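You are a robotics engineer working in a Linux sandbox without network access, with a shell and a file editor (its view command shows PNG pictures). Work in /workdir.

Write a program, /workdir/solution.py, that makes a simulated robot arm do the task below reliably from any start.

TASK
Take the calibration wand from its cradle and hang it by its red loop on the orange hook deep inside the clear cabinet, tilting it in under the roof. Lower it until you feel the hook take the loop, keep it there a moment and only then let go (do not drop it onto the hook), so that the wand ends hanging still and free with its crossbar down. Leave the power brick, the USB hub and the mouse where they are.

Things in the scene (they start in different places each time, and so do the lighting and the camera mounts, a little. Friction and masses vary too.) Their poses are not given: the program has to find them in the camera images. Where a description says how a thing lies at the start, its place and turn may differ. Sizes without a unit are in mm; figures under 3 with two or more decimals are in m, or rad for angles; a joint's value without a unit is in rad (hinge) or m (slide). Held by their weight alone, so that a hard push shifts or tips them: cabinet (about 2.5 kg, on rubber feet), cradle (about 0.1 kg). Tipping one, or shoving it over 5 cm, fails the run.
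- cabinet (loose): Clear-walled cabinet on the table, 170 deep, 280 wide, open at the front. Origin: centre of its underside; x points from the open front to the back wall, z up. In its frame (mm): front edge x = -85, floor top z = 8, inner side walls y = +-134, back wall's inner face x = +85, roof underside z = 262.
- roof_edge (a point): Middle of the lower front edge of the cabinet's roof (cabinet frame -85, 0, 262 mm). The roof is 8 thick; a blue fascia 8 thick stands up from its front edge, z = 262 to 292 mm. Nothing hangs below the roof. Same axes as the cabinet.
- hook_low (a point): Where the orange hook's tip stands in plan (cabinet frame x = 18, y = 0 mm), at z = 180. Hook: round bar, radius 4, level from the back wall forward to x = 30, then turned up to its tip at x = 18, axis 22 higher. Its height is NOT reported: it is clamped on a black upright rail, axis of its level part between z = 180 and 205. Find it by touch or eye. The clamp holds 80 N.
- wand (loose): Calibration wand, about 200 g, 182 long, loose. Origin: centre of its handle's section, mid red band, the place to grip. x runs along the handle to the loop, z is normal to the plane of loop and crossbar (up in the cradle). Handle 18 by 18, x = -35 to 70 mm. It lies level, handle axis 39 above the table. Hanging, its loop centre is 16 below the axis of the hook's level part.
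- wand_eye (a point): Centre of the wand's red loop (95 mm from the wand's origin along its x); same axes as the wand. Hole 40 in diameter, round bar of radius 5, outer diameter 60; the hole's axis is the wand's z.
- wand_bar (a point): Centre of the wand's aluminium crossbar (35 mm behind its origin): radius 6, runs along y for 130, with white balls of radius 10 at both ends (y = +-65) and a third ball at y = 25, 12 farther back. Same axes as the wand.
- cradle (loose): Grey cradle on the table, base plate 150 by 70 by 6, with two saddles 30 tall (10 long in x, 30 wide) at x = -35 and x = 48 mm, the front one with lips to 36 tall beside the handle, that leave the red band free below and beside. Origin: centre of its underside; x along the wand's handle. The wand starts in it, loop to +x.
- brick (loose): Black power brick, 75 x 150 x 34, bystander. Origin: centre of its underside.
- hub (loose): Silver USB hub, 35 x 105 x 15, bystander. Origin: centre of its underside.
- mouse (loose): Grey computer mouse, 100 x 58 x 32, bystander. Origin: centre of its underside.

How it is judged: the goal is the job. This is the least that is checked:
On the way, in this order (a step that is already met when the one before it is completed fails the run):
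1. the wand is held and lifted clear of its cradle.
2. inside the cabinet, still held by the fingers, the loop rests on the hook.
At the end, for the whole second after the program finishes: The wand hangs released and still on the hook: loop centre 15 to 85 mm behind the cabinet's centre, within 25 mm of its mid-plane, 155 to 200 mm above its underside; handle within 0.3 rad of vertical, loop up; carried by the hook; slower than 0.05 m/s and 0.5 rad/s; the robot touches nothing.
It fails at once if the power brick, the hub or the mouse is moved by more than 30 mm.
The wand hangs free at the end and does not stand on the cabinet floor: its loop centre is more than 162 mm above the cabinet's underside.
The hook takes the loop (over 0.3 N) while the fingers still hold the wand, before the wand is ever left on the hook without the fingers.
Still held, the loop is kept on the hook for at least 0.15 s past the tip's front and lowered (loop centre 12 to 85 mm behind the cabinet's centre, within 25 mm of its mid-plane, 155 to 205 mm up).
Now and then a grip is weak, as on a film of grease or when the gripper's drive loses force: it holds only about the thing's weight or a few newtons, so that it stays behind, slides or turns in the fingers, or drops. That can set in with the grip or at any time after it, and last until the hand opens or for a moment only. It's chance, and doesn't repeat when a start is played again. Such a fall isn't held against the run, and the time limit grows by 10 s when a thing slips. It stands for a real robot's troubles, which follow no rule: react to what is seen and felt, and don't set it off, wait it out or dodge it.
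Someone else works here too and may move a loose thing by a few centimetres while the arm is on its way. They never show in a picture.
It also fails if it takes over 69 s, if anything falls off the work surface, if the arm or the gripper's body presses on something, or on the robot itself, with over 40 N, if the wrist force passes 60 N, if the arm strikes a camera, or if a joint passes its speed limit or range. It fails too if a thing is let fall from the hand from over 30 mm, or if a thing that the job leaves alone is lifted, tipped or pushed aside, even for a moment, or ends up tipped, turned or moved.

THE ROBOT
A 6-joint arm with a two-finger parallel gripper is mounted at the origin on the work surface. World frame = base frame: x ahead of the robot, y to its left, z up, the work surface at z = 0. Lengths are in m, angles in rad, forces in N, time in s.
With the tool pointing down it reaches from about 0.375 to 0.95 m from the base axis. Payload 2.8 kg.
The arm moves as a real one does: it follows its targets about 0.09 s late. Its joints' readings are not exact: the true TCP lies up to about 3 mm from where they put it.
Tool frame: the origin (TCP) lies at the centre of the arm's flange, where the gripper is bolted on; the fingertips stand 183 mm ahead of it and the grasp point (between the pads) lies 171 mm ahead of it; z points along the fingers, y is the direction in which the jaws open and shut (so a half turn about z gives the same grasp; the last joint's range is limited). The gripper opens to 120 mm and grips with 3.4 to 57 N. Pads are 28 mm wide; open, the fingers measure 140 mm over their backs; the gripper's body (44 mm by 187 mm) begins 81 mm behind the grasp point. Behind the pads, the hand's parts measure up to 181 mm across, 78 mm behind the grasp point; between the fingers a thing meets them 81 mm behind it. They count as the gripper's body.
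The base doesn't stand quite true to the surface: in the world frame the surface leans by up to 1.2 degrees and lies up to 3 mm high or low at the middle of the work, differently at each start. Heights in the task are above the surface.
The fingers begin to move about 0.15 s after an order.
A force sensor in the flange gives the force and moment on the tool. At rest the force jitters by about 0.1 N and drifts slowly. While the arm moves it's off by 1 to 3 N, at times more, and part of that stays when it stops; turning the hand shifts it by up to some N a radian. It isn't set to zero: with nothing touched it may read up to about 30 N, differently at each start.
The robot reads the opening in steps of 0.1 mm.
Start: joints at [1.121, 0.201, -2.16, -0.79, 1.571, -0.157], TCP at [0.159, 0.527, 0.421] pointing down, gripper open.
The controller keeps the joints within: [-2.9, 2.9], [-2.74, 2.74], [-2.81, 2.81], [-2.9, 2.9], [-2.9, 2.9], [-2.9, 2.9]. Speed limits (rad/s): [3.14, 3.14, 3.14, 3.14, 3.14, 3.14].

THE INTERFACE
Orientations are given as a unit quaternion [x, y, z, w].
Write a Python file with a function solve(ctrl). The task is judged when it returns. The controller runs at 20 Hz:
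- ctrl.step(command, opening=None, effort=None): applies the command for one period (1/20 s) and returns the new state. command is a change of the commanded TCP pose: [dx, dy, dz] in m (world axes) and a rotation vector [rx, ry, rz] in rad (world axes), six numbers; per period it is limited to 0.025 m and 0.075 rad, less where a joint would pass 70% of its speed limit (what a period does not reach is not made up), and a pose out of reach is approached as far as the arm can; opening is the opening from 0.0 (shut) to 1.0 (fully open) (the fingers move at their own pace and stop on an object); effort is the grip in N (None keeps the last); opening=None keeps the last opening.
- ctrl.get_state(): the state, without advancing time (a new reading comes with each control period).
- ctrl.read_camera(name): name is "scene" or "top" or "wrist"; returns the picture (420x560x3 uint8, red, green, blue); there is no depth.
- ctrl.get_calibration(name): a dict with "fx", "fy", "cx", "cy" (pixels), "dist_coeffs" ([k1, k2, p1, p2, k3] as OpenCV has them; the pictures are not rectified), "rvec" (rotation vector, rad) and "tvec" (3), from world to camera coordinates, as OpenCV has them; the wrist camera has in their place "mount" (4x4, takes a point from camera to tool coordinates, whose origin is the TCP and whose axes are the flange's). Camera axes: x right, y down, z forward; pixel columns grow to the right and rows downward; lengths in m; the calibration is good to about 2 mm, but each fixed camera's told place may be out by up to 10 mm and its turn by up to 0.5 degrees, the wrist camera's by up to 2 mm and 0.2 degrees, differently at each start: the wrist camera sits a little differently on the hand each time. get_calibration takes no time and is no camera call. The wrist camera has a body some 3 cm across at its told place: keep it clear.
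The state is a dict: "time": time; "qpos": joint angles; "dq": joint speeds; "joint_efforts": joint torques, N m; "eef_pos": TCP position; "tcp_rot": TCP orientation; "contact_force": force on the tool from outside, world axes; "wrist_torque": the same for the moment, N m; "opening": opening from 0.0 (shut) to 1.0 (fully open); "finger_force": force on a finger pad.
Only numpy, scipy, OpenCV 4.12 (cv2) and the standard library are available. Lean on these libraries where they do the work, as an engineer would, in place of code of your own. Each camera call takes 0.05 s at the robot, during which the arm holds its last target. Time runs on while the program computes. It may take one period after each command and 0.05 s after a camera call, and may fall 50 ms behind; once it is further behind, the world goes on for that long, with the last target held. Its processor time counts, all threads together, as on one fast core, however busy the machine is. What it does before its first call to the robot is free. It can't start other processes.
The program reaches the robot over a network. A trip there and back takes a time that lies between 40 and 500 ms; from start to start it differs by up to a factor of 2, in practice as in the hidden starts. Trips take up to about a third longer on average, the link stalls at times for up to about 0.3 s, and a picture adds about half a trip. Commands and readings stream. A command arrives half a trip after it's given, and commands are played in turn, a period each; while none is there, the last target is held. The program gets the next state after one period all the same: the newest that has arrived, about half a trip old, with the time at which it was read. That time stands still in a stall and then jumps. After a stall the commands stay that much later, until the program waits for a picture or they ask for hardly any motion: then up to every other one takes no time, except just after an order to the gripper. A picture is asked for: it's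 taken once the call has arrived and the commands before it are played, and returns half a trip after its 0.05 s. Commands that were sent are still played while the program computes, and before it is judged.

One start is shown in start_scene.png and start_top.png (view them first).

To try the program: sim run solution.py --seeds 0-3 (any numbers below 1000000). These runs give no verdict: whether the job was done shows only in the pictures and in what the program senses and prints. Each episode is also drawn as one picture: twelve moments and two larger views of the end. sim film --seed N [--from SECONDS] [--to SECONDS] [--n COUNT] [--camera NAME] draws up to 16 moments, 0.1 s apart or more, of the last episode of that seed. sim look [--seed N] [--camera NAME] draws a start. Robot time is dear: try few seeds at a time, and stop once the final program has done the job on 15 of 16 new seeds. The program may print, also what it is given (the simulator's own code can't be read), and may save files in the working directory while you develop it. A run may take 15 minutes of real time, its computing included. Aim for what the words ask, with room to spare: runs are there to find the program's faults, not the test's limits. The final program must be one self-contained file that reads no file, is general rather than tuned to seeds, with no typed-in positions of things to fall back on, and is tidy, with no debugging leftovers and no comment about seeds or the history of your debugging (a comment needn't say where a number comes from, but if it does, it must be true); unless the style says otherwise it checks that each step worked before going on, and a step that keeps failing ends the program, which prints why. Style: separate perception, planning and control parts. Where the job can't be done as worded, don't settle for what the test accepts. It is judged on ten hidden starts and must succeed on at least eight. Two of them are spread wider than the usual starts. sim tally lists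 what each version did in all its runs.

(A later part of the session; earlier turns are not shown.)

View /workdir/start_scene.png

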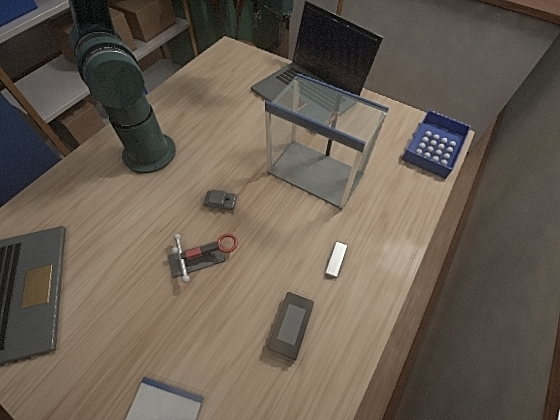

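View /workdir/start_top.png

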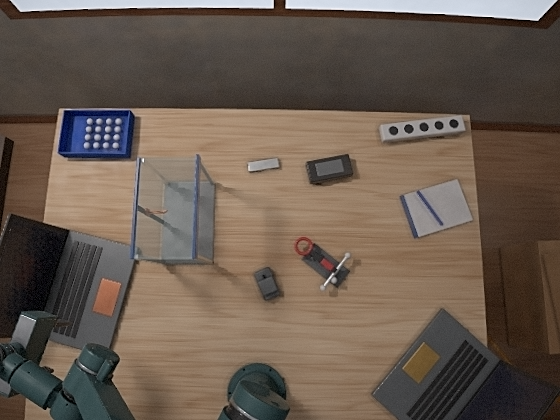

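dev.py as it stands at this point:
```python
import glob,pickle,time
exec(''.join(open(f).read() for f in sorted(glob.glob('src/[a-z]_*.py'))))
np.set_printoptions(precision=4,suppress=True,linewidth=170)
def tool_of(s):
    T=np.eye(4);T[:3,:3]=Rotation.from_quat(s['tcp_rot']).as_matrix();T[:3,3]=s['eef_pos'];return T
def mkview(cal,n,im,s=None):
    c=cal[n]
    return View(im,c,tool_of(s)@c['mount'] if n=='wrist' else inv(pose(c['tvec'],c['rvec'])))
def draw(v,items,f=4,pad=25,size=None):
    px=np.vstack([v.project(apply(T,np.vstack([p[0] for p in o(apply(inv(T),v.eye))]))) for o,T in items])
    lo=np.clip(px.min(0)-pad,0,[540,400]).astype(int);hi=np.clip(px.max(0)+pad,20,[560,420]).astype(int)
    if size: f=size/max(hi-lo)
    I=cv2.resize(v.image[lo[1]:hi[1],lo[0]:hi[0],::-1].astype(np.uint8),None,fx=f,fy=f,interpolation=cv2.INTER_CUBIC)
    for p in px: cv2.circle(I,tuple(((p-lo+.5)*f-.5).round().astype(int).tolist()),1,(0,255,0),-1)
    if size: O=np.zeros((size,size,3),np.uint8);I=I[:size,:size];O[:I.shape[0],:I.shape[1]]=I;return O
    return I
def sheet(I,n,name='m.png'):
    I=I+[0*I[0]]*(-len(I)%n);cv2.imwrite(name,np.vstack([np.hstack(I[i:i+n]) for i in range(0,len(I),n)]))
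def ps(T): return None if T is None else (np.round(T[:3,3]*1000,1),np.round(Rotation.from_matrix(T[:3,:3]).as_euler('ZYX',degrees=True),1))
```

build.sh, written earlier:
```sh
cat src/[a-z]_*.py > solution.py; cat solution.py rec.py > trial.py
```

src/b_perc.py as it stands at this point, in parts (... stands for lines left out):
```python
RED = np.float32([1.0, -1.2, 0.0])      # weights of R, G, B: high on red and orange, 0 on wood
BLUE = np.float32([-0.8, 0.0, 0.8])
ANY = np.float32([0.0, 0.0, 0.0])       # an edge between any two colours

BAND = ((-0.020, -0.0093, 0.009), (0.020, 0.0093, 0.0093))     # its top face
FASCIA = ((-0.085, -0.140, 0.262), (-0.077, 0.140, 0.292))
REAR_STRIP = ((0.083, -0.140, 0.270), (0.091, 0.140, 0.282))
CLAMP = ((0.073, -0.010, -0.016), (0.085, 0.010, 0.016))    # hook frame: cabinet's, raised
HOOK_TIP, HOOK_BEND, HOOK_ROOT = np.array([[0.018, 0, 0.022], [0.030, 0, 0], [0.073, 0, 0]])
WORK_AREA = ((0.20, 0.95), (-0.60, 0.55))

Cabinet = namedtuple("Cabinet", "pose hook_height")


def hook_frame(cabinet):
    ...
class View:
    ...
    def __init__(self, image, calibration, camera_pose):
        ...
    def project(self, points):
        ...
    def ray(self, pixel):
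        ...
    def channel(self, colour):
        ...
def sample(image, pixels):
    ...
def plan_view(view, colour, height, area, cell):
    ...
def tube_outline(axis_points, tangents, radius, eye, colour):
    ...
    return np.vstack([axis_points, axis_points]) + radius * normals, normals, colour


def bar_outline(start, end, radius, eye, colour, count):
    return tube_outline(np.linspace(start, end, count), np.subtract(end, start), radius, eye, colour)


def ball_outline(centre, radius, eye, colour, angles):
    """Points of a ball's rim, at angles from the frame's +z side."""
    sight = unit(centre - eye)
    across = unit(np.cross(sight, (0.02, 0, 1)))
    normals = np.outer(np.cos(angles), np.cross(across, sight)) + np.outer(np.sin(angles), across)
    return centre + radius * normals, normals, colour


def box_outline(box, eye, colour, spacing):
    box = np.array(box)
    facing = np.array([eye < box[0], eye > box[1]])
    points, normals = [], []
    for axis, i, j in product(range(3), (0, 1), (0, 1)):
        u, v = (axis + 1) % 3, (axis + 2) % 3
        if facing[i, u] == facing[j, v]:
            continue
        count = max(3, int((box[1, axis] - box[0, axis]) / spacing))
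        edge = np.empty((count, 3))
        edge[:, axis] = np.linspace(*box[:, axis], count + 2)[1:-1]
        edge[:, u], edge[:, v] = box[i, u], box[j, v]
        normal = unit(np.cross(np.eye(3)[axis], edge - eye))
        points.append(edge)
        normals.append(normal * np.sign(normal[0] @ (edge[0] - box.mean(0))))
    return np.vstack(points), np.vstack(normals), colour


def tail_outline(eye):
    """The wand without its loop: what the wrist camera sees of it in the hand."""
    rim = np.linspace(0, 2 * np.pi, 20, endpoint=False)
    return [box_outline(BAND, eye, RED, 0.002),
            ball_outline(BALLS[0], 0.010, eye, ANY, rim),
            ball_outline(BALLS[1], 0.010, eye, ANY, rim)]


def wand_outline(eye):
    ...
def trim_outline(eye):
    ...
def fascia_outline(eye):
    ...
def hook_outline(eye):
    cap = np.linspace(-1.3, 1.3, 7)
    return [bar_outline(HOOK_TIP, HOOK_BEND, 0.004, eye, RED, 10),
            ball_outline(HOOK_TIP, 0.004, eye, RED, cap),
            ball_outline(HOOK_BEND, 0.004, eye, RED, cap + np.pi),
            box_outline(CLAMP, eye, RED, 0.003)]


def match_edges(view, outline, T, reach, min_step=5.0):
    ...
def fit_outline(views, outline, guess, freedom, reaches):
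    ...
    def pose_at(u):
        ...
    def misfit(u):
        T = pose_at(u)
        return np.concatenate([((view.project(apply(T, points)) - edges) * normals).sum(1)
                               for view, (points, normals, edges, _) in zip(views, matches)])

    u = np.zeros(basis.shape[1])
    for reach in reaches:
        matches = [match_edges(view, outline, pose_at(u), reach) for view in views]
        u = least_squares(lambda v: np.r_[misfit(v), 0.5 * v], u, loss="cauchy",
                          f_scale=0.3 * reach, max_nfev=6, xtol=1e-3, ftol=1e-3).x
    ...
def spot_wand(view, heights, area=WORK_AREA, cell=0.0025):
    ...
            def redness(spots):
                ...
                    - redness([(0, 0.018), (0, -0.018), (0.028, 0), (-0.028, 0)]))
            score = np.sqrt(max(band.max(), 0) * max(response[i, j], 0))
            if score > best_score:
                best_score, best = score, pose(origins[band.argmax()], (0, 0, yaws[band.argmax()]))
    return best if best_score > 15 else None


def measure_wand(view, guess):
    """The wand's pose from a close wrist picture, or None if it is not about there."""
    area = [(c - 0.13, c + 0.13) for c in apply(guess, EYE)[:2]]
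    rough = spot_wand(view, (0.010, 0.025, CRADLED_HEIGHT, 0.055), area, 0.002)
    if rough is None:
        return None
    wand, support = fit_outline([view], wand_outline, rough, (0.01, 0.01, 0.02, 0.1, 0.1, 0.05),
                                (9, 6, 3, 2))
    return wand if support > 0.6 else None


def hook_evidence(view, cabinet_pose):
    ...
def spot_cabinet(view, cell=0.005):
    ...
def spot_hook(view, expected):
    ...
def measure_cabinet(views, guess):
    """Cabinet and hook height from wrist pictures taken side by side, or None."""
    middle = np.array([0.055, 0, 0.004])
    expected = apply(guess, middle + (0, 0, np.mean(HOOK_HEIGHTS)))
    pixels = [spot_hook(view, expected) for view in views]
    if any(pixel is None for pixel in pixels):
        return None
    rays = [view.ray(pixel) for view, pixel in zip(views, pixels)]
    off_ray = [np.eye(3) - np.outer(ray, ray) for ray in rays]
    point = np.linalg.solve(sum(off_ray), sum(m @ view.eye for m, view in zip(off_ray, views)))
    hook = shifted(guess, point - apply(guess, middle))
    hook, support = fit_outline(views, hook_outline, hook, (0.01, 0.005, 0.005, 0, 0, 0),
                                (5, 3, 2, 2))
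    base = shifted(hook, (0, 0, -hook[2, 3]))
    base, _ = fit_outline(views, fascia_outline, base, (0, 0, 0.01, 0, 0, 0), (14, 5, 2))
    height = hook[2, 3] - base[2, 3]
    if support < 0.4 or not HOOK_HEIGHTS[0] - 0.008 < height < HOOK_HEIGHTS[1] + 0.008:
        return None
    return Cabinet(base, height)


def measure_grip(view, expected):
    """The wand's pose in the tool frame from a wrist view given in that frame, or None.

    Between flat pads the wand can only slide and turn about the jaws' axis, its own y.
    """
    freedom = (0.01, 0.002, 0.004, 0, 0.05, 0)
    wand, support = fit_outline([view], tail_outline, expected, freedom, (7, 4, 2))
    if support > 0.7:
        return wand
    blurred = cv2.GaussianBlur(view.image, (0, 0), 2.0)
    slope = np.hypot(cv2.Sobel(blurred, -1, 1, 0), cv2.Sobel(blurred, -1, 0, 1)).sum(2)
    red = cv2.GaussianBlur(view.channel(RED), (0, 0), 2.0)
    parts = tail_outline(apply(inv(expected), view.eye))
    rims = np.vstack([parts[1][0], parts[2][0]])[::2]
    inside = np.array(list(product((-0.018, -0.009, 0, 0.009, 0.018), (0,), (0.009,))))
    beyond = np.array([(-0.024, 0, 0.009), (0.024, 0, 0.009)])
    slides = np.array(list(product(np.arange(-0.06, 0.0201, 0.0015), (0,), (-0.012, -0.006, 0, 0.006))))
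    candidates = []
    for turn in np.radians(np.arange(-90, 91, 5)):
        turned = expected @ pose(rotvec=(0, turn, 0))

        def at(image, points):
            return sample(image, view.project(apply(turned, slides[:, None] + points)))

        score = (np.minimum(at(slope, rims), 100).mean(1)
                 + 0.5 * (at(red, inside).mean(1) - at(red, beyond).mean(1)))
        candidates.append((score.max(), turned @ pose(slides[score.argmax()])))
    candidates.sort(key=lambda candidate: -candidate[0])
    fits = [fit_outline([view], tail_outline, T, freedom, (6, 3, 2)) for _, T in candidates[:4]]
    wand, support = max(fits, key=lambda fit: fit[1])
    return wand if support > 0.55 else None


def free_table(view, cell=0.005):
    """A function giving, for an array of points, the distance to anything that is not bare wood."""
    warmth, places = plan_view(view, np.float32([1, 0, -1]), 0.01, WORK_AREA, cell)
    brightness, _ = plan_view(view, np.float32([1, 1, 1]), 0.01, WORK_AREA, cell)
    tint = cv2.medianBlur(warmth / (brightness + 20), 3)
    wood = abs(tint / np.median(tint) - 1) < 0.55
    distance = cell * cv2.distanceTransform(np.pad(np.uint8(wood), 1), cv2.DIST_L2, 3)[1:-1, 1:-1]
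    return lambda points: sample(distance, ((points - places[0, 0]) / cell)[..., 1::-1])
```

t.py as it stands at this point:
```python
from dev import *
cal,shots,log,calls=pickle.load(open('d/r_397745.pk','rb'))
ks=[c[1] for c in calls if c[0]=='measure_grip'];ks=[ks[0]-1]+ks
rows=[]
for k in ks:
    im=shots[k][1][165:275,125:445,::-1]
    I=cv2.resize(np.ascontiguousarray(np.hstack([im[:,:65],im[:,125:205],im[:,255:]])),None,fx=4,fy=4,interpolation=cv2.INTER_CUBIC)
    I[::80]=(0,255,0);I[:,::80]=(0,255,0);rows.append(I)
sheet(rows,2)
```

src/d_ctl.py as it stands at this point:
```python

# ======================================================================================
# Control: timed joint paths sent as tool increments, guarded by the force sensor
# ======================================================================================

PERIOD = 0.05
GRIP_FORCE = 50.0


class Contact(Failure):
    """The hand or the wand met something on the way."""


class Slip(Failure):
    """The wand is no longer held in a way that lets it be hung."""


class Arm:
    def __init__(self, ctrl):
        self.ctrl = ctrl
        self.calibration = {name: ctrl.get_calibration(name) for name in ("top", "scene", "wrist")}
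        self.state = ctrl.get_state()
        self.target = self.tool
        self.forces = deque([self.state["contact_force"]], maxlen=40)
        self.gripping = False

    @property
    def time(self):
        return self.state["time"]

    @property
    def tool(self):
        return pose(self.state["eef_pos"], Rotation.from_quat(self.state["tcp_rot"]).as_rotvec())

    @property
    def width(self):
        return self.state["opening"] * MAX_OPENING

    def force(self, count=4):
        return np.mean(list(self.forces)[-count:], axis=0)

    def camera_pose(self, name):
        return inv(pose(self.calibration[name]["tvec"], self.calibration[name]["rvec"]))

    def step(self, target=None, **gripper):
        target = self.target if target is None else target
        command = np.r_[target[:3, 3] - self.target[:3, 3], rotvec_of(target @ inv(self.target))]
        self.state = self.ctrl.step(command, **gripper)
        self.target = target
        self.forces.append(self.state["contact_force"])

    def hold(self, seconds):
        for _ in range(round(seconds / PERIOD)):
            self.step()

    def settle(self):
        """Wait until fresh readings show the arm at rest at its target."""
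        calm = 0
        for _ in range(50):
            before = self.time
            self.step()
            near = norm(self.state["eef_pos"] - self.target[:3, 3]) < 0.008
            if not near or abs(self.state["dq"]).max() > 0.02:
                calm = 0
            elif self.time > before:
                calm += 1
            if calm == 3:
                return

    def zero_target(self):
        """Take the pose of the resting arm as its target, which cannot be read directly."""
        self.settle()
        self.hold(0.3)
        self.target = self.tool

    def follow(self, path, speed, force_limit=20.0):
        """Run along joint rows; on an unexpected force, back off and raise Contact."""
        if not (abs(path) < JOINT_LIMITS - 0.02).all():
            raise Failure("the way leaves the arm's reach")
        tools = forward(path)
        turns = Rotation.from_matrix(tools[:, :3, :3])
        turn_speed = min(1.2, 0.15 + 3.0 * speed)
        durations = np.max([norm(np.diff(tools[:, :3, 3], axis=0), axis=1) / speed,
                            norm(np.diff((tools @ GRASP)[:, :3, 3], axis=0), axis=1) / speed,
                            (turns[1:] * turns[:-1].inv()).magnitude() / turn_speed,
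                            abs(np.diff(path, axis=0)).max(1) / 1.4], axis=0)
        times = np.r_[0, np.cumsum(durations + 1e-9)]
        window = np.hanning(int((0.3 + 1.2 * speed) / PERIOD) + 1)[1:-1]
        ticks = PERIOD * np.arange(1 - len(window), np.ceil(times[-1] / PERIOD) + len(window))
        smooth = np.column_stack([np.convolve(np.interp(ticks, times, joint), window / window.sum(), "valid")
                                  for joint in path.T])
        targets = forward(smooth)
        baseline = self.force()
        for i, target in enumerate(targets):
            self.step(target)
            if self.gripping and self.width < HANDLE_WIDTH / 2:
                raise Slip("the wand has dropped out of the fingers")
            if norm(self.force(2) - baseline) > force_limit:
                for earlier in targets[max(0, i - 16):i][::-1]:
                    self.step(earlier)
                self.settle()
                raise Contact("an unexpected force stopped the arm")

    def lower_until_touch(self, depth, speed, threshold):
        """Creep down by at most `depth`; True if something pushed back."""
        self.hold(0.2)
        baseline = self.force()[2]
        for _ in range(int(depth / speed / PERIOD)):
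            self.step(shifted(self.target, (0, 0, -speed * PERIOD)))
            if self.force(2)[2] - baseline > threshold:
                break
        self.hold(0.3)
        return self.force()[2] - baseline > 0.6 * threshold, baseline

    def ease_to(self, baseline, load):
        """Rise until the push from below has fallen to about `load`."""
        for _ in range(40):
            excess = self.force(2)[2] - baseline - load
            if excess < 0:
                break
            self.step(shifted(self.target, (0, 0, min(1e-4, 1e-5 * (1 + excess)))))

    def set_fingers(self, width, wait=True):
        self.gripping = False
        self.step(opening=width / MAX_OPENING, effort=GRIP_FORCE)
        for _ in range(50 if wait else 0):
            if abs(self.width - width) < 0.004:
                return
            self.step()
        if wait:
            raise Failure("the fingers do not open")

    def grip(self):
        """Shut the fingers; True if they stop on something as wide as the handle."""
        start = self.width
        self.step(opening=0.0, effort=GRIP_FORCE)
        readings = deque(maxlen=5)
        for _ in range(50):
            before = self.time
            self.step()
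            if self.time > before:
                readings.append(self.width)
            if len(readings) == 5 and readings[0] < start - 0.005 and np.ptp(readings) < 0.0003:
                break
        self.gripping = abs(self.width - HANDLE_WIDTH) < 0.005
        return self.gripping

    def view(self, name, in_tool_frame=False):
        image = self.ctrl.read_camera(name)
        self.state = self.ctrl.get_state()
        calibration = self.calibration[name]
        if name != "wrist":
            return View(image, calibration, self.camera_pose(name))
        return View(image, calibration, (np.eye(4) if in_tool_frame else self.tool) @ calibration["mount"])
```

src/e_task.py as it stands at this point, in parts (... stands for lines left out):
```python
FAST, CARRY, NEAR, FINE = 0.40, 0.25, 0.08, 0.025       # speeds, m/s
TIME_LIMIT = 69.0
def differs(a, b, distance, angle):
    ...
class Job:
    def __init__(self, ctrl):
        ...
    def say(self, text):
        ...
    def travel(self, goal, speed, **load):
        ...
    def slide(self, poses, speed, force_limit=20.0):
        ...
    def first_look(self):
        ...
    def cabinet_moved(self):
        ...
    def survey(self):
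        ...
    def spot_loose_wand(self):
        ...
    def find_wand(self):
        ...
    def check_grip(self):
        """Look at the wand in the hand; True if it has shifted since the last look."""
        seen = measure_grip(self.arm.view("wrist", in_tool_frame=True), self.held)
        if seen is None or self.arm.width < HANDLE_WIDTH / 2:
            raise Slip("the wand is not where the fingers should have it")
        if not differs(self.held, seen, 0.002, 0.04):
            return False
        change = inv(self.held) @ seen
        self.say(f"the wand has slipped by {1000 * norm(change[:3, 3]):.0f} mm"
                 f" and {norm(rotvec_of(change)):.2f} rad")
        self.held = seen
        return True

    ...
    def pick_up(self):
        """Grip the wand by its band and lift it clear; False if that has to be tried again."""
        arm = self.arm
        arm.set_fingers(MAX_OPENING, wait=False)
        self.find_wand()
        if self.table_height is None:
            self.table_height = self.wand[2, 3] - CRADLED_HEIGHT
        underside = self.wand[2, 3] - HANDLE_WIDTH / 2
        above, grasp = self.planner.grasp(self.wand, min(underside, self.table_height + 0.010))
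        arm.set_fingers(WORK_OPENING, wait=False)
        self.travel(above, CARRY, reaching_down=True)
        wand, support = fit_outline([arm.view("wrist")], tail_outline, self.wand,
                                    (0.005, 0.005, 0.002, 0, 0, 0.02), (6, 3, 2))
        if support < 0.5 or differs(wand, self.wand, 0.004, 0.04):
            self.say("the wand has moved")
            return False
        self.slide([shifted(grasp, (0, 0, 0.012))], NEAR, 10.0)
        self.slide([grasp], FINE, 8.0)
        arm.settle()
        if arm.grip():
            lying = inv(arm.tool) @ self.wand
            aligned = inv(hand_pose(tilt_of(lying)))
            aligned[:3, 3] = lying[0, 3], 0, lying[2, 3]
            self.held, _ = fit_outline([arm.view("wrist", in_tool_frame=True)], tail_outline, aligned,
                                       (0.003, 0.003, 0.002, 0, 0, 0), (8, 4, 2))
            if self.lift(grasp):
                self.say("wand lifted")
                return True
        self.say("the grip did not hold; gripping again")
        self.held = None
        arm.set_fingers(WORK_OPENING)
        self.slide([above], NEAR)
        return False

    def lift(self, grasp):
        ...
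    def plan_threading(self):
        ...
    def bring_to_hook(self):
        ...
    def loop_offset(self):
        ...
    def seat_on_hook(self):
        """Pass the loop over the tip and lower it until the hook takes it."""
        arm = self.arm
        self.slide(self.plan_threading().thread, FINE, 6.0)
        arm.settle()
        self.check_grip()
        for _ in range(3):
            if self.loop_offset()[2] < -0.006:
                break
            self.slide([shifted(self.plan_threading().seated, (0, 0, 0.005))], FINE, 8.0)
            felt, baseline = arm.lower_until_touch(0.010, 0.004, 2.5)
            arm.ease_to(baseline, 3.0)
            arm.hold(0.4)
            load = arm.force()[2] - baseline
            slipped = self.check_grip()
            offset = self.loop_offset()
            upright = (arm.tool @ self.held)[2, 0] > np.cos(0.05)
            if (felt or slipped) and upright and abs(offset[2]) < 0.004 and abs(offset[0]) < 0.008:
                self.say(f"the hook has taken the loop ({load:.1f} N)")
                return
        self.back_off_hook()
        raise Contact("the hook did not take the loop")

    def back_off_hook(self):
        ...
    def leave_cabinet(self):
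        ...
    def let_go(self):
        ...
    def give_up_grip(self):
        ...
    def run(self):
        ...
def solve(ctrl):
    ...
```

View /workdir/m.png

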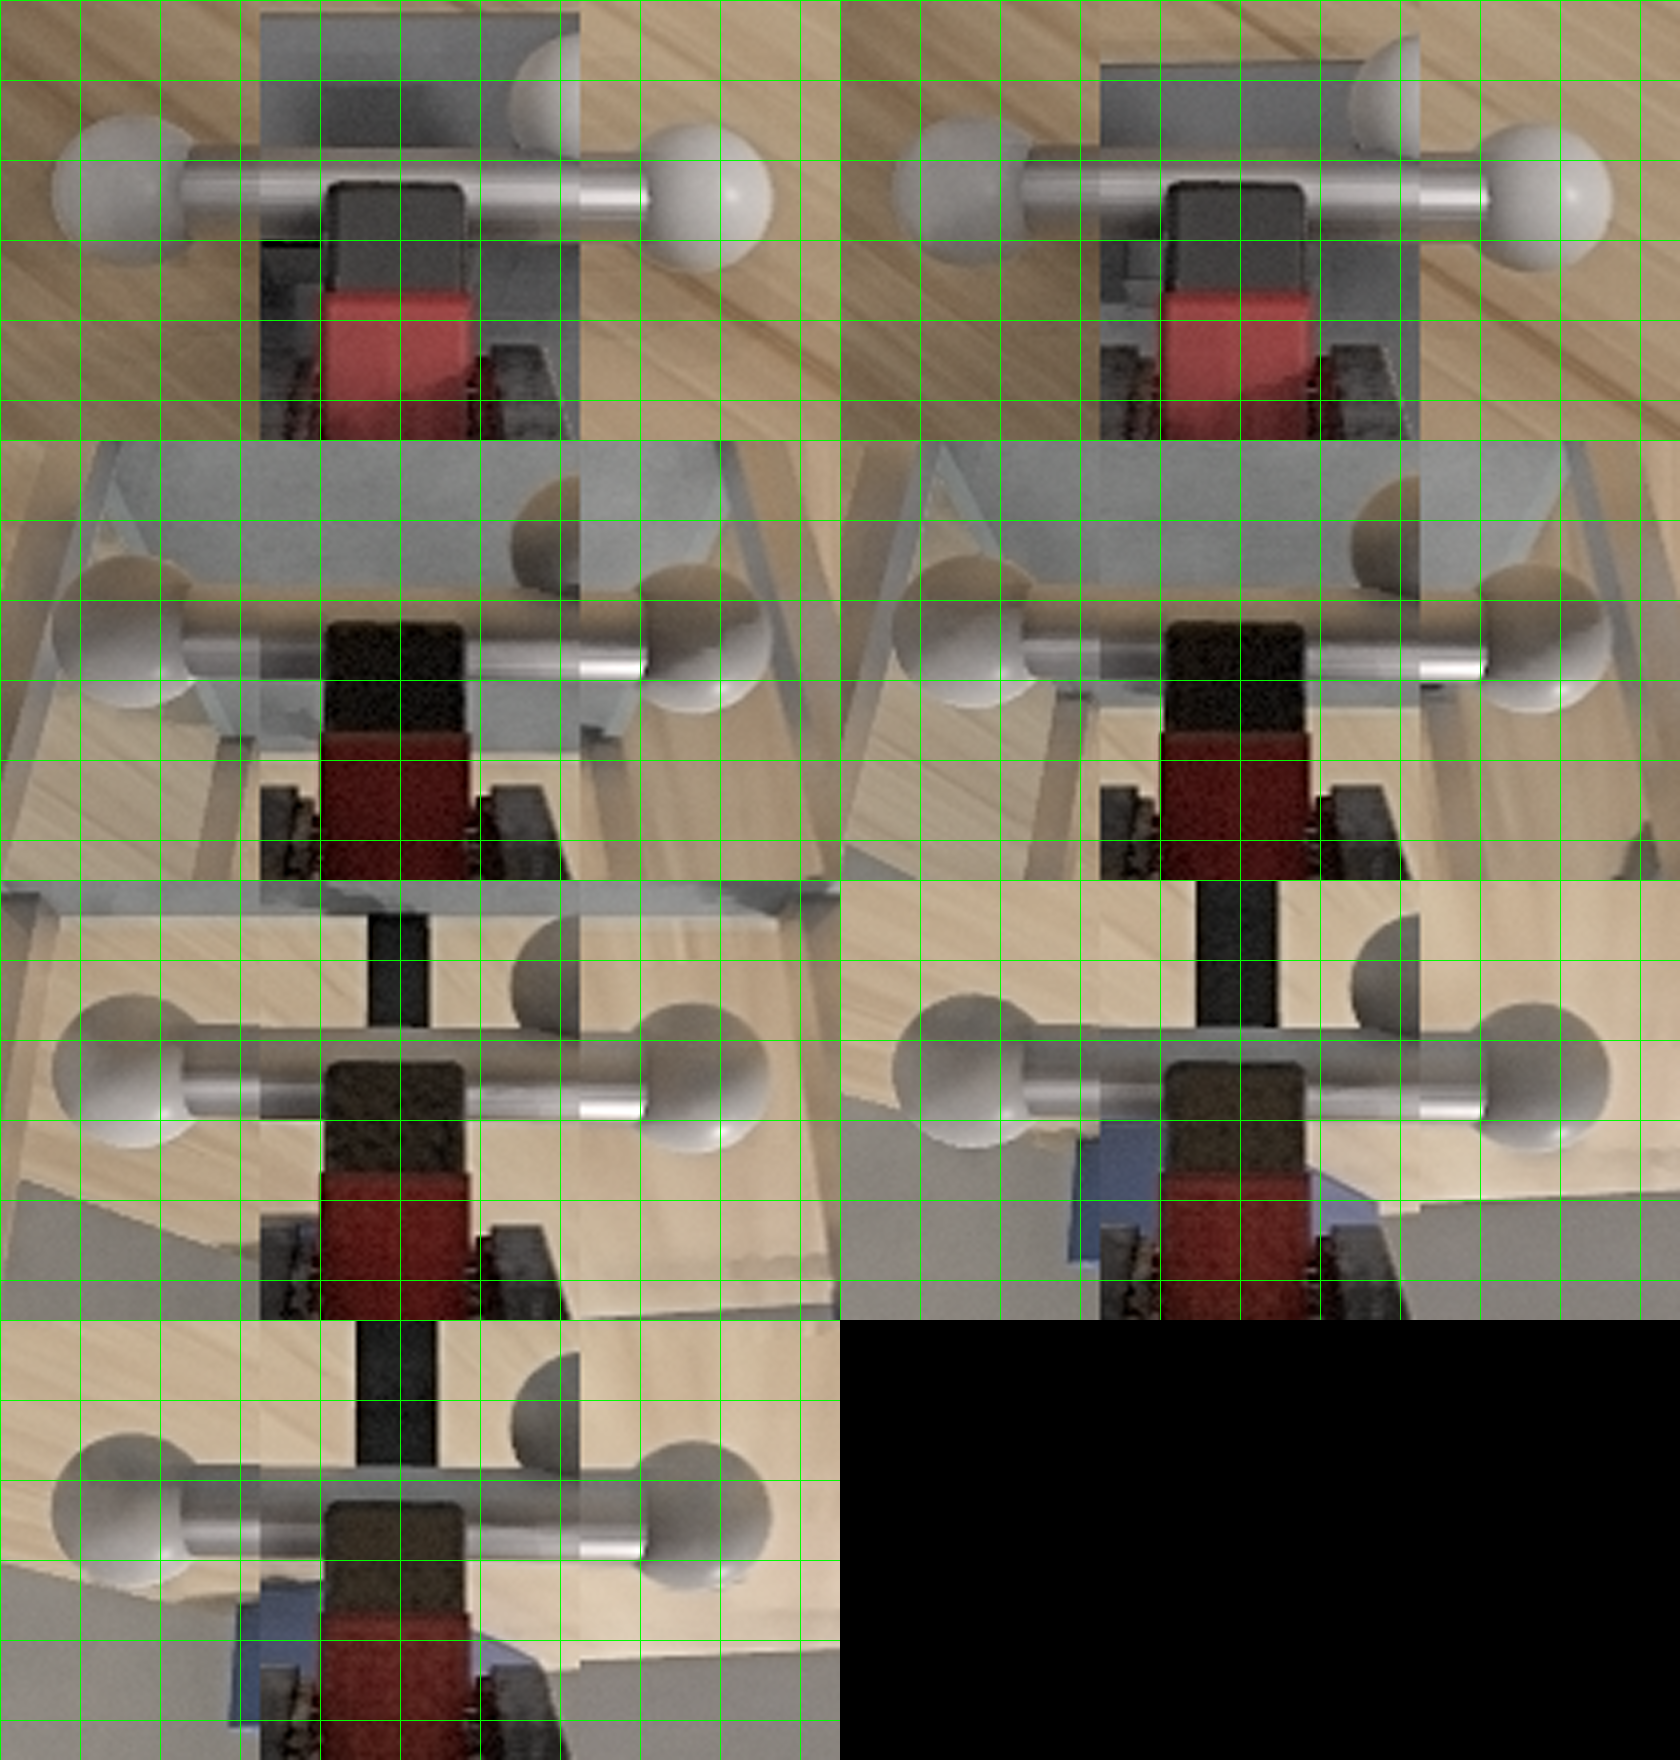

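```bash
cd /workdir; python3 - <<'E'
s=open('src/b_perc.py').read()
a=s.index("def ball_outline");b=s.index("def box_outline")
s=s[:a]+'''def ball_outline(centre, radius, eye, colour, side, spread, count):
    """A ball's rim, as far as `spread` rad either way from the direction `side`."""
    sight = unit(centre - eye)
    across = unit(np.cross(sight, side))
    angles = np.linspace(-spread, spread, count)
    normals = np.outer(np.cos(angles), np.cross(across, sight)) + np.outer(np.sin(angles), across)
    return centre + radius * normals, normals, colour


'''+s[b:]
s=s.replace('''    rim = np.linspace(0, 2 * np.pi, 20, endpoint=False)
    return [box_outline(BAND, eye, RED, 0.002),
            ball_outline(BALLS[0], 0.010, eye, ANY, rim),
            ball_outline(BALLS[1], 0.010, eye, ANY, rim)]''','''    return [box_outline(BAND, eye, RED, 0.002),
            ball_outline(BALLS[0], BALL_RIM, eye, ANY, (0, 1, 0), 2.2, 24),
            ball_outline(BALLS[1], BALL_RIM, eye, ANY, (0, -1, 0), 2.2, 24)]''')
s=s.replace('''    cap = np.linspace(-1.3, 1.3, 7)
''','').replace("RED, cap + np.pi)","RED, (0, 0, -1), 1.3, 7)").replace("RED, cap)","RED, (0, 0, 1), 1.3, 7)")
s=s.replace("FASCIA = ","BALL_RIM = 0.0095                       # radius at which the balls' rims show\nFASCIA = ",1)
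s=s.replace("freedom = (0.01, 0.002, 0.004, 0, 0.05, 0)","freedom = (0.01, 0.002, 0.004, 0, 0.05, 0.01)")
open('src/b_perc.py','w').write(s)
E
cat > t.py <<'E'
from dev import *
import dev
cal,shots,log,calls=pickle.load(open('d/r_397745.pk','rb'))
ks=[c[1] for c in calls if c[0]=='measure_grip'];ks=[ks[0]-1]+ks
H=[c[2][0] for c in calls if c[0]=='measure_grip'][0]
def resid(v,o,T):
    out=[]
    for i in range(len(o(np.ones(3)))):
        p,n,e,_=match_edges(v,lambda eye:[o(eye)[i]],T,2);r=((e-v.project(apply(T,p)))*n).sum(1)
        out.append((p,r))
    return out
for k in ks:
    v=View(shots[k][1],cal['wrist'],cal['wrist']['mount'])
    T,s=fit_outline([v],tail_outline,H,(0.01, 0.002, 0.004, 0, 0.05, 0.01),(7,4,2,1.5))
    r=resid(v,tail_outline,T);p,b=r[0]
    print(*ps(T),round(s,2),np.round([np.median(b[abs(p[:,0])>.0199]),np.median(b[abs(p[:,1])>.0092]),np.median(r[1][1]),np.median(r[2][1])],2))
c=[c for c in calls if c[0]=='measure_wand'][0];v=mkview(cal,*shots[c[1]]);T=measure_wand(v,c[3]);r=resid(v,wand_outline,T);p,b=r[0];q,d=r[3];rr=norm(q-EYE,axis=1)
print(*ps(T),np.round([np.median(b[abs(p[:,0])>.0199]),np.median(b[abs(p[:,1])>.0092]),np.median(r[1][1]),np.median(r[2][1]),np.median(d[rr>.025]),np.median(d[rr<.025])],2))
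print('world->tool',ps(inv(tool_of(shots[ks[0]][2]))@T))
V=[mkview(cal,*s) for s in shots if s[0]=='wrist'][:2]
c2,sh2,_=pickle.load(open('d/p2.pk','rb'));V+=[mkview(c2,'wrist',s[1]['wrist'],s[0]) for s in sh2[4:]]
Hk=pose((.6115,.1175,.2054),(0,0,np.radians(69)))
for x0 in(.069,.073,.077):
 for w in(.009,.010):
  for hh in(.014,.015):
    dev.CLAMP=((x0,-w,-hh),(x0+.006,w,hh))
    T,s=fit_outline(V[:2],hook_outline,Hk,(.01,.005,.005,0,0,.02),(4,2,2,1.5));print(x0,w,hh,*ps(T),round(s,2),np.mean([np.minimum(abs(r),1.5).mean() for v in V[:2] for p,r in resid(v,hook_outline,T)]).round(2))
E
python3 t.py
```

```text
[ -2.2   2.3 178.4] [-179.8   34.9 -179.9] 0.64 [ 0.08 -0.03 -0.11  1.78]
[ -2.4   2.4 179.1] [-179.7   34.6 -179.9] 0.76 [ 0.05 -0.   -0.02  1.01]
[ -3.2   1.9 179.7] [-179.7   30.8 -179.8] 0.76 [ 0.02 -0.98  0.08  0.54]
[ -3.3   1.7 180. ] [-179.5   30.1 -179.7] 0.76 [ 0.09 -0.46 -0.01  0.35]
[ -3.1   1.9 179.6] [-179.8   31.  -179.9] 0.75 [ 0.12 -0.93  0.16  0.65]
[ -2.4   2.  178.9] [-180.    33.2 -180. ] 0.68 [ 0.08 -0.98 -0.16  0.66]
[ -3.    2.  181.5] [-179.5   30.3 -179.7] 0.7 [-0.67 -0.58  0.08  1.23]
[ 455.1 -244.4   40.7] [35.2 -0.7  1. ] [ 0.27  0.33 -0.13 -0.4  -0.36 -0.32]
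world->tool (array([ -2.7,  -1. , 180.6]), array([-179.8,   32.9, -179.1]))
0.069 0.009 0.014 [611.  119.9 207.2] [67.8  0.   0. ] 0.76 0.71
0.069 0.009 0.015 [611.6 120.4 206.2] [68.6  0.   0. ] 0.64 0.72
0.069 0.01 0.014 [610.9 119.9 207.3] [67.8  0.   0. ] 0.79 0.61
0.069 0.01 0.015 [611.2 120.1 206.2] [68.  0.  0.] 0.68 0.67
0.073 0.009 0.014 [611.2 120.  207.2] [68.4  0.   0. ] 0.72 0.66
0.073 0.009 0.015 [611.5 120.2 206.1] [68.5  0.   0. ] 0.62 0.73
0.073 0.01 0.014 [610.8 118.2 207.4] [68.2  0.   0. ] 0.78 0.63
0.073 0.01 0.015 [611.3 117.7 206.1] [68.8  0.   0. ] 0.62 0.85
0.077 0.009 0.014 [611.  118.7 207.2] [68.7  0.   0. ] 0.71 0.65
0.077 0.009 0.015 [611.3 118.9 206.3] [68.7  0.   0. ] 0.63 0.78
0.077 0.01 0.014 [611.1 113.8 207.4] [69.6  0.   0. ] 0.71 0.68
0.077 0.01 0.015 [611.4 114.  206. ] [69.8  0.   0. ] 0.61 0.77
```

```bash
cd /workdir; cat > t.py <<'E'
from dev import *
import dev
cal,shots,log,calls=pickle.load(open('d/r_397745.pk','rb'))
ks=[c[1] for c in calls if c[0]=='measure_grip'];ks=[ks[0]-1]+ks
H=[c[2][0] for c in calls if c[0]=='measure_grip'][0]
I=[]
for k in ks[::2]:
    v=View(shots[k][1],cal['wrist'],cal['wrist']['mount'])
    T,s=fit_outline([v],tail_outline,H,(0.01, 0.002, 0.004, 0, 0.05, 0.01),(7,4,2,1.5))
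    J=cv2.resize(np.ascontiguousarray(shots[k][1][185:325,130:440,::-1]),None,fx=3,fy=3,interpolation=cv2.INTER_CUBIC)
    p,n,e,_=match_edges(v,tail_outline,T,3)
    for a,b in zip(v.project(apply(T,p)),e):
        for q,c in((a,(0,255,0)),(b,(255,0,255))): cv2.circle(J,tuple(((q-(130,185)+.5)*3-.5).round().astype(int).tolist()),1,c,-1)
    I.append(J)
sheet(I,2)
E
python3 t.py
```

View /workdir/m.png

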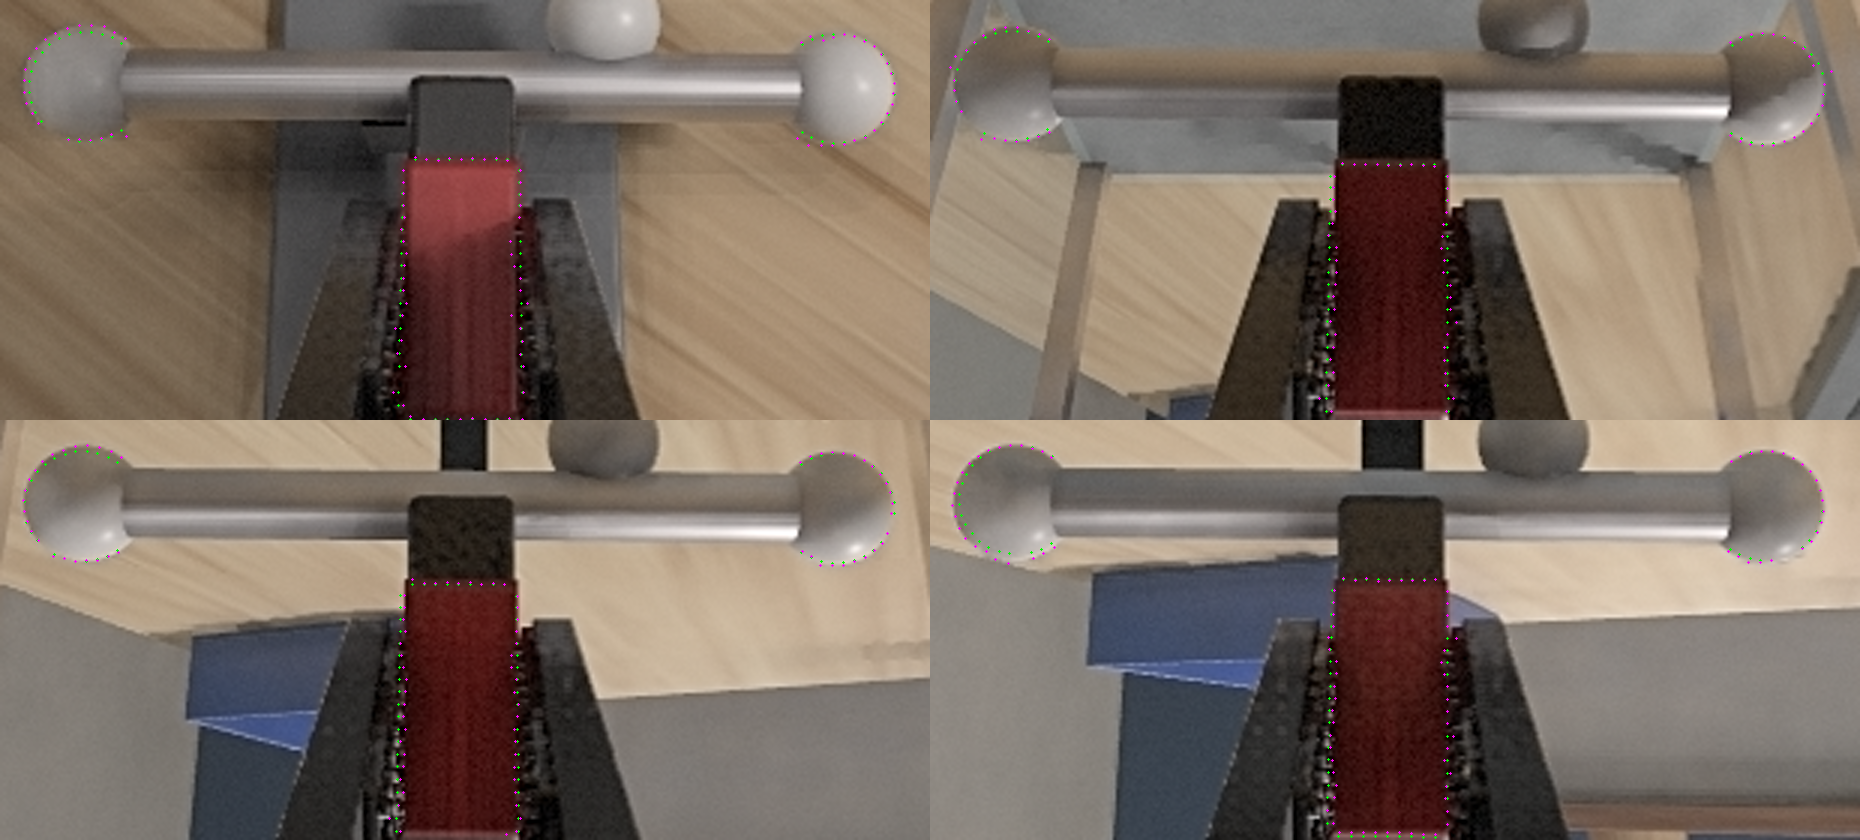

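```bash
cd /workdir; python3 - <<'E'
s=open('src/b_perc.py').read()
s=s.replace('''    return [box_outline(BAND, eye, RED, 0.002),
''','''    band_ends = np.array(list(product((-0.020, 0.020), np.linspace(-0.007, 0.007, 10), (0.0093,))))
    return [(band_ends, np.sign(band_ends) * (1, 0, 0), RED),
''').replace("BALL_RIM, eye","0.010, eye")
s=''.join(l for l in s.splitlines(True) if not l.startswith(("BAND =","BALL_RIM")))
s=s.replace("freedom = (0.01, 0.002, 0.004, 0, 0.05, 0.01)","freedom = (0.01, 0.002, 0.004, 0.01, 0.05, 0.01)").replace("max_nfev=6","max_nfev=12")
s=s.replace("CLAMP = ((0.073, -0.010, -0.016), (0.085, 0.010, 0.016))","CLAMP = ((0.073, -0.010, -0.014), (0.079, 0.010, 0.014))")
open('src/b_perc.py','w').write(s)
E
cat > t.py <<'E'
from dev import *
import dev
cal,shots,log,calls=pickle.load(open('d/r_397745.pk','rb'))
ks=[c[1] for c in calls if c[0]=='measure_grip'];ks=[ks[0]-1]+ks
H=[c[2][0] for c in calls if c[0]=='measure_grip'][0]
def resid(v,o,T):
    out=[]
    for i in range(len(o(np.ones(3)))):
        p,n,e,_=match_edges(v,lambda eye:[o(eye)[i]],T,2);r=((e-v.project(apply(T,p)))*n).sum(1)
        out.append((p,r))
    return out
for k in ks:
    v=View(shots[k][1],cal['wrist'],cal['wrist']['mount'])
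    T,s=fit_outline([v],tail_outline,H,(0.01, 0.002, 0.004, 0.01, 0.05, 0.01),(7,4,2))
    r=resid(v,tail_outline,T);p,b=r[0]
    print(*ps(T),round(s,2),np.round([np.median(b[p[:,0]>0]),np.median(b[p[:,0]<0]),np.median(r[1][1]),np.median(r[2][1])],2),apply(T,EYE)*1000)
c=[c for c in calls if c[0]=='measure_wand'][0];v=mkview(cal,*shots[c[1]]);T=measure_wand(v,c[3]);r=resid(v,wand_outline,T);p,b=r[0];q,d=r[3];rr=norm(q-EYE,axis=1)
print(*ps(T),np.round([np.median(b[p[:,0]>0]),np.median(b[p[:,0]<0]),np.median(r[1][1]),np.median(r[2][1]),np.median(d[rr>.025]),np.median(d[rr<.025])],2))
print('world->tool',ps(inv(tool_of(shots[ks[0]][2]))@T),apply(inv(tool_of(shots[ks[0]][2]))@T,EYE)*1000)
V=[mkview(cal,*s) for s in shots if s[0]=='wrist'][:2]
cb=measure_cabinet(V,pose((.625,.114,0),(0,0,np.radians(69))));print(ps(cb.pose),cb.hook_height)
I=[draw(v,[(hook_outline,hook_frame(cb))],size=500,pad=10) for v in V]+[draw(v,[(fascia_outline,cb.pose)],size=500,pad=10) for v in V]
v=mkview(cal,*shots[-1]);W=[c for c in calls if c[0]=='fit_outline'][-1][3][0];W,s=fit_outline([v],wand_outline,W,[.01]*3+[.02]*3,(5,3,2));print(s,ps(inv(hook_frame(cb))@W@pose(EYE)@inv(UPRIGHT)))
I.append(draw(v,[(hook_outline,hook_frame(cb)),(wand_outline,W)],size=500,pad=10))
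sheet(I,3)
E
python3 t.py
```

View /workdir/m.png

```text
[ -2.6   1.6 179.6] [-179.4   33.5 -179.9] 0.93 [ 0.44  0.16 -0.07 -0.03] [-81.7459   0.8191 127.0763]
[ -2.8   3.3 180.2] [179.7  32.8 177.4] 0.81 [ 0.27  0.22 -0.12 -0.12] [-82.7132   3.7242 128.812 ]
[ -3.4   2.6 180. ] [179.8  30.8 177.7] 0.85 [ 0.06  0.26 -0.33 -0.47] [-84.9904   2.9633 131.3627]
[ -3.8   1.9 181.2] [-179.6   30.3  179.7] 0.93 [ 0.89  0.16 -0.35 -0.16] [-85.7518   1.3319 133.2473]
[ -3.6   2.5 181.3] [-179.9   30.2  178.5] 0.91 [ 0.99  0.1  -0.09 -0.09] [-85.7746   2.3486 133.5446]
[ -2.5   2.5 180. ] [179.9  33.8 178.5] 0.91 [-1.04 -0.92 -0.15  0.01] [-81.3706   2.6642 127.0795]
[ -2.8   2.7 180.3] [179.8  32.4 178.1] 0.82 [-1.42 -0.34 -0.17  0.03] [-82.9939   2.9703 129.4942]
[ 455.2 -244.5   39.8] [35.3 -1.1  0.9] [ 0.82  0.47 -0.28 -1.07 -0.34 -0.33]
world->tool (array([ -3.2,  -1.1, 181.4]), array([-180. ,   33.3, -179.3])) [-82.5353  -1.2059 129.1729]
(array([611.2, 116.9,   5.4]), array([69.,  0.,  0.])) 0.20200976889551228
0.8214285714285714 (array([ 37.2,  -0.6, -16.2]), array([-0.1,  0.4, -0.5]))
```

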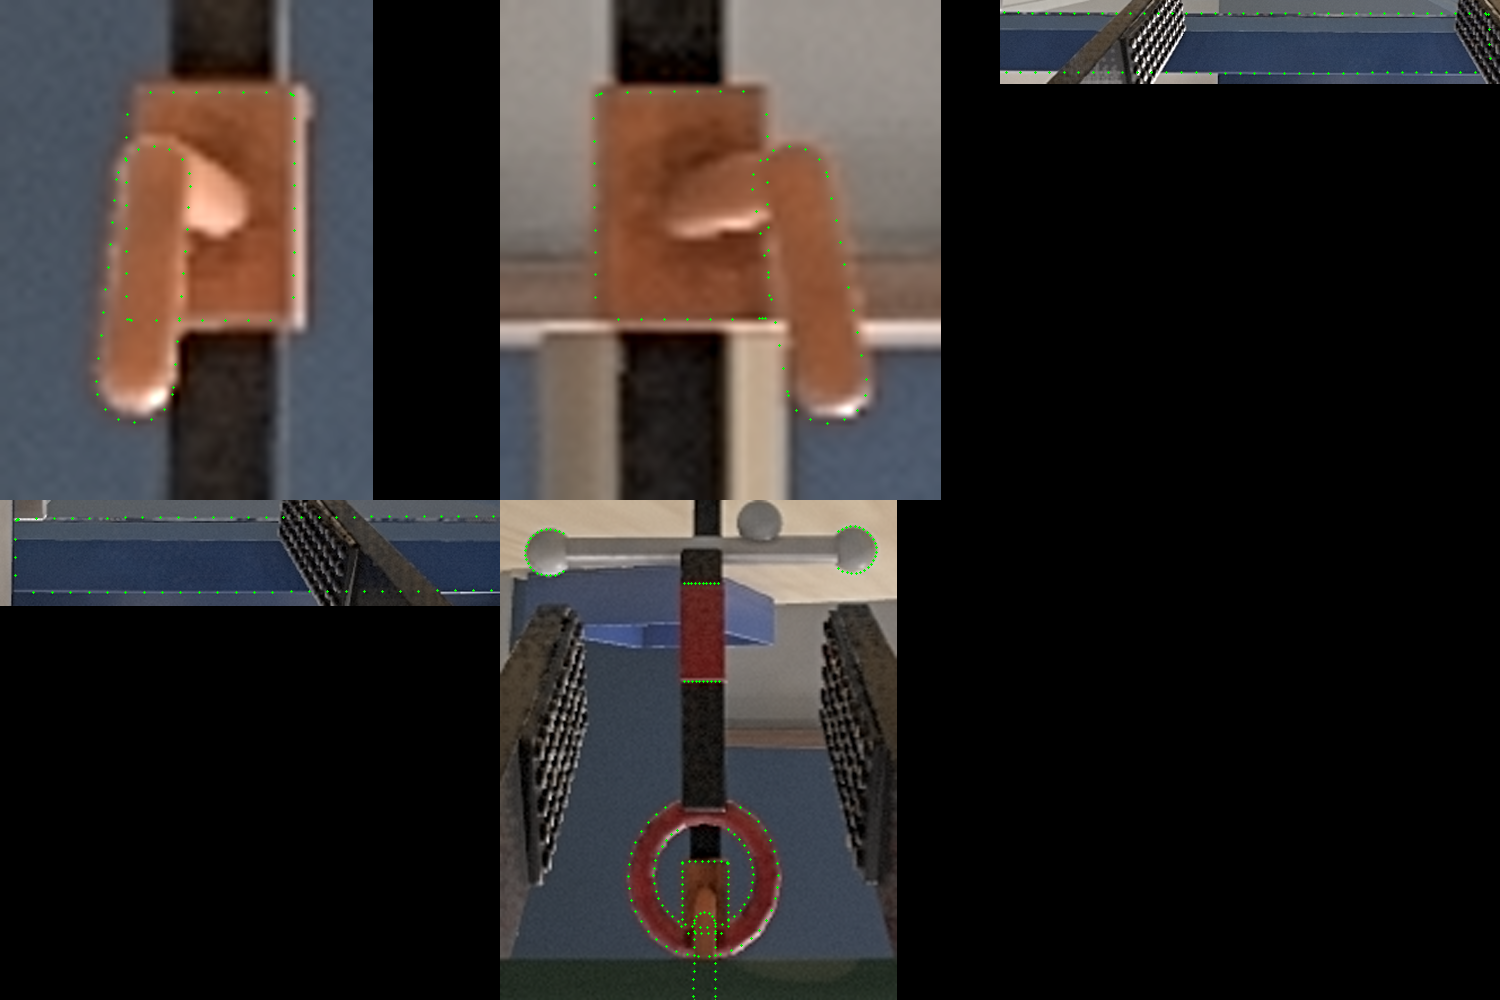

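```bash
cd /workdir; python3 - <<'E'
s=open('src/b_perc.py').read()
s=s.replace("freedom = (0.01, 0.002, 0.004, 0.01, 0.05, 0.01)","freedom = (0.01, 0.001, 0.004, 0, 0.05, 0)")
s=s.replace('''    height = hook[2, 3] - base[2, 3]
    if support < 0.4 or not HOOK_HEIGHTS[0] - 0.008 < height < HOOK_HEIGHTS[1] + 0.008:
        return None
    return Cabinet(base, height)
''','''    height = np.clip(hook[2, 3] - base[2, 3], *HOOK_HEIGHTS)
    if support < 0.4 or abs(hook[2, 3] - height) > 0.015:
        return None
    return Cabinet(shifted(hook, (0, 0, -height)), height)
''')
s=s.replace('''def free_table''','''def pixel_shift(view, before, after):
    """How far the wand's balls and band move in the picture between two poses."""
    marks = np.vstack([BALLS[:2], [(-0.02, 0, 0.009), (0.02, 0, 0.009)]])
    return norm(view.project(apply(after, marks)) - view.project(apply(before, marks)), axis=1).max()


def free_table''')
open('src/b_perc.py','w').write(s)
s=open('src/d_ctl.py').read()
a=s.index("    def lower_until_touch");b=s.index("    def set_fingers")
s=s[:a]+'''    def lower_until_touch(self, depth, speed, threshold):
        """Creep down by at most `depth` until pushed back; returns the push that remains at rest."""
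        self.settle()
        baseline = self.force()[2]
        for _ in range(int(depth / speed / PERIOD)):
            self.step(shifted(self.target, (0, 0, -speed * PERIOD)))
            if self.force(2)[2] - baseline > threshold:
                break
        self.hold(0.7)
        return self.force()[2] - baseline

'''+s[b:]
open('src/d_ctl.py','w').write(s)
s=open('src/e_task.py').read()
s=s.replace('''        seen = measure_grip(self.arm.view("wrist", in_tool_frame=True), self.held)
''','''        view = self.arm.view("wrist", in_tool_frame=True)
        seen = measure_grip(view, self.held)
''').replace("if not differs(self.held, seen, 0.002, 0.04):","if pixel_shift(view, self.held, seen) < 2.5:")
s=s.replace("(0.003, 0.003, 0.002, 0, 0, 0), (8, 4, 2))","(0.003, 0.003, 0.002, 0, 0, 0.01), (8, 4, 2))")
a=s.index("            felt, baseline");b=s.index('                self.say(f"the hook has taken')
s=s[:a]+'''            load = arm.lower_until_touch(0.012, 0.005, 3.5)
            pushed_up = self.check_grip()       # a weak grip yields before the force builds up
            offset = self.loop_offset()
            upright = (arm.tool @ self.held)[2, 0] > np.cos(0.08)
            if load > (1.0 if pushed_up else 3.0) and upright and abs(offset[2]) < 0.005:
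'''+s[b:]
open('src/e_task.py','w').write(s)
E
cat >> rec.py <<'E'
_ps=pixel_shift
def pixel_shift(*a):
    r=_ps(*a); _px.append(round(r,1)); return r
_px=[]
_s2=solve
def solve(ctrl):
    _s2(ctrl); print('px',*_px)
    ff=[(round(s['time'],1),round(s['finger_force'])) for s,_,_ in _R.log if 15<s['opening']*120<19 and s['finger_force']<40]
    print('low finger force',ff[::max(1,len(ff)//8)])
E
sh build.sh; sim run trial.py --seeds 1-4
```

```text
seed 1: ran (35.89 s, 0.52 s of it while the program computed)
  peaks (forces smoothed over 0.04 s; joint_speed as a share of its limit): {'wrist_N': 7.53, 'joint_speed': 0.41}
  printed:
      7.1 s  hook found 188 mm up
     14.7 s  wand lifted
     18.0 s  the wand has slipped by 2 mm and 0.04 rad
     22.3 s  the wand has slipped by 2 mm and 0.00 rad
     30.2 s  the hook has taken the loop (9.3 N)
     34.5 s  the wand hangs still (it moves by 0.3 mm)
    d/r_397745.pk
    px 1.6 3.8 0.7 3.3 0.4 0.6 0.7
    low finger force []
seed 2: ran (43.99 s, 0.7 s of it while the program computed)
  peaks (forces smoothed over 0.04 s; joint_speed as a share of its limit): {'wrist_N': 34.61, 'joint_speed': 0.43}
  printed:
      7.8 s  hook found 196 mm up
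     15.4 s  wand lifted
     19.2 s  the wand is not where the fingers should have it; taking it anew
     32.4 s  the grip did not hold; gripping again
     39.8 s  wand lifted
     42.5 s  the wand has slipped by 33 mm and 0.63 rad
     42.5 s  there is no room to hang the wand as it sits in the hand; taking it anew
     42.5 s  stopped: no pose with room for the arm
    d/r_397745.pk
    px 0.3 1.5 34.2
    low finger force [(31.6, 28), (31.9, 12), (32.0, 12), (32.0, 12), (32.1, 12), (32.1, 12), (32.1, 12), (32.2, 12), (32.3, 12), (32.3, 12)]
seed 3: ran (46.48 s, 0.57 s of it while the program computed)
  peaks (forces smoothed over 0.04 s; joint_speed as a share of its limit): {'wrist_N': 5.85, 'joint_speed': 0.31}; upsets: ['cabinet was moved 25 mm at 4.4 s']
  printed:
      7.8 s  hook found 183 mm up
     16.6 s  the wand has slipped by 2 mm and 0.00 rad
     17.8 s  the grip did not hold; gripping again
     26.2 s  wand lifted
     40.4 s  the hook has taken the loop (7.9 N)
     45.1 s  the wand hangs still (it moves by 0.9 mm)
    d/r_397745.pk
    px 2.6 2.3 2.2 1.2 0.9 1.0
    low finger force []
seed 4: ran (46.29 s, 1.61 s of it while the program computed)
  peaks (forces smoothed over 0.04 s; joint_speed as a share of its limit): {'wrist_N': 5.94, 'joint_speed': 0.37}
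  printed:
      8.3 s  the cabinet has moved
     13.1 s  the cabinet has moved
     18.4 s  hook found 194 mm up
     26.4 s  wand lifted
     40.4 s  the hook has taken the loop (7.6 N)
     44.9 s  the wand hangs still (it moves by 1.1 mm)
    d/r_397745.pk
    px 0.5 2.1 1.2 1.2 1.2
    low finger force [(40.6, 4)]
seed 1 drawn, picture: /workdir/pics/film_7_1.png
seed 2 drawn, picture: /workdir/pics/film_7_2.png
seed 3 drawn, picture: /workdir/pics/film_7_3.png
seed 4 drawn, picture: /workdir/pics/film_7_4.png
4 run
```

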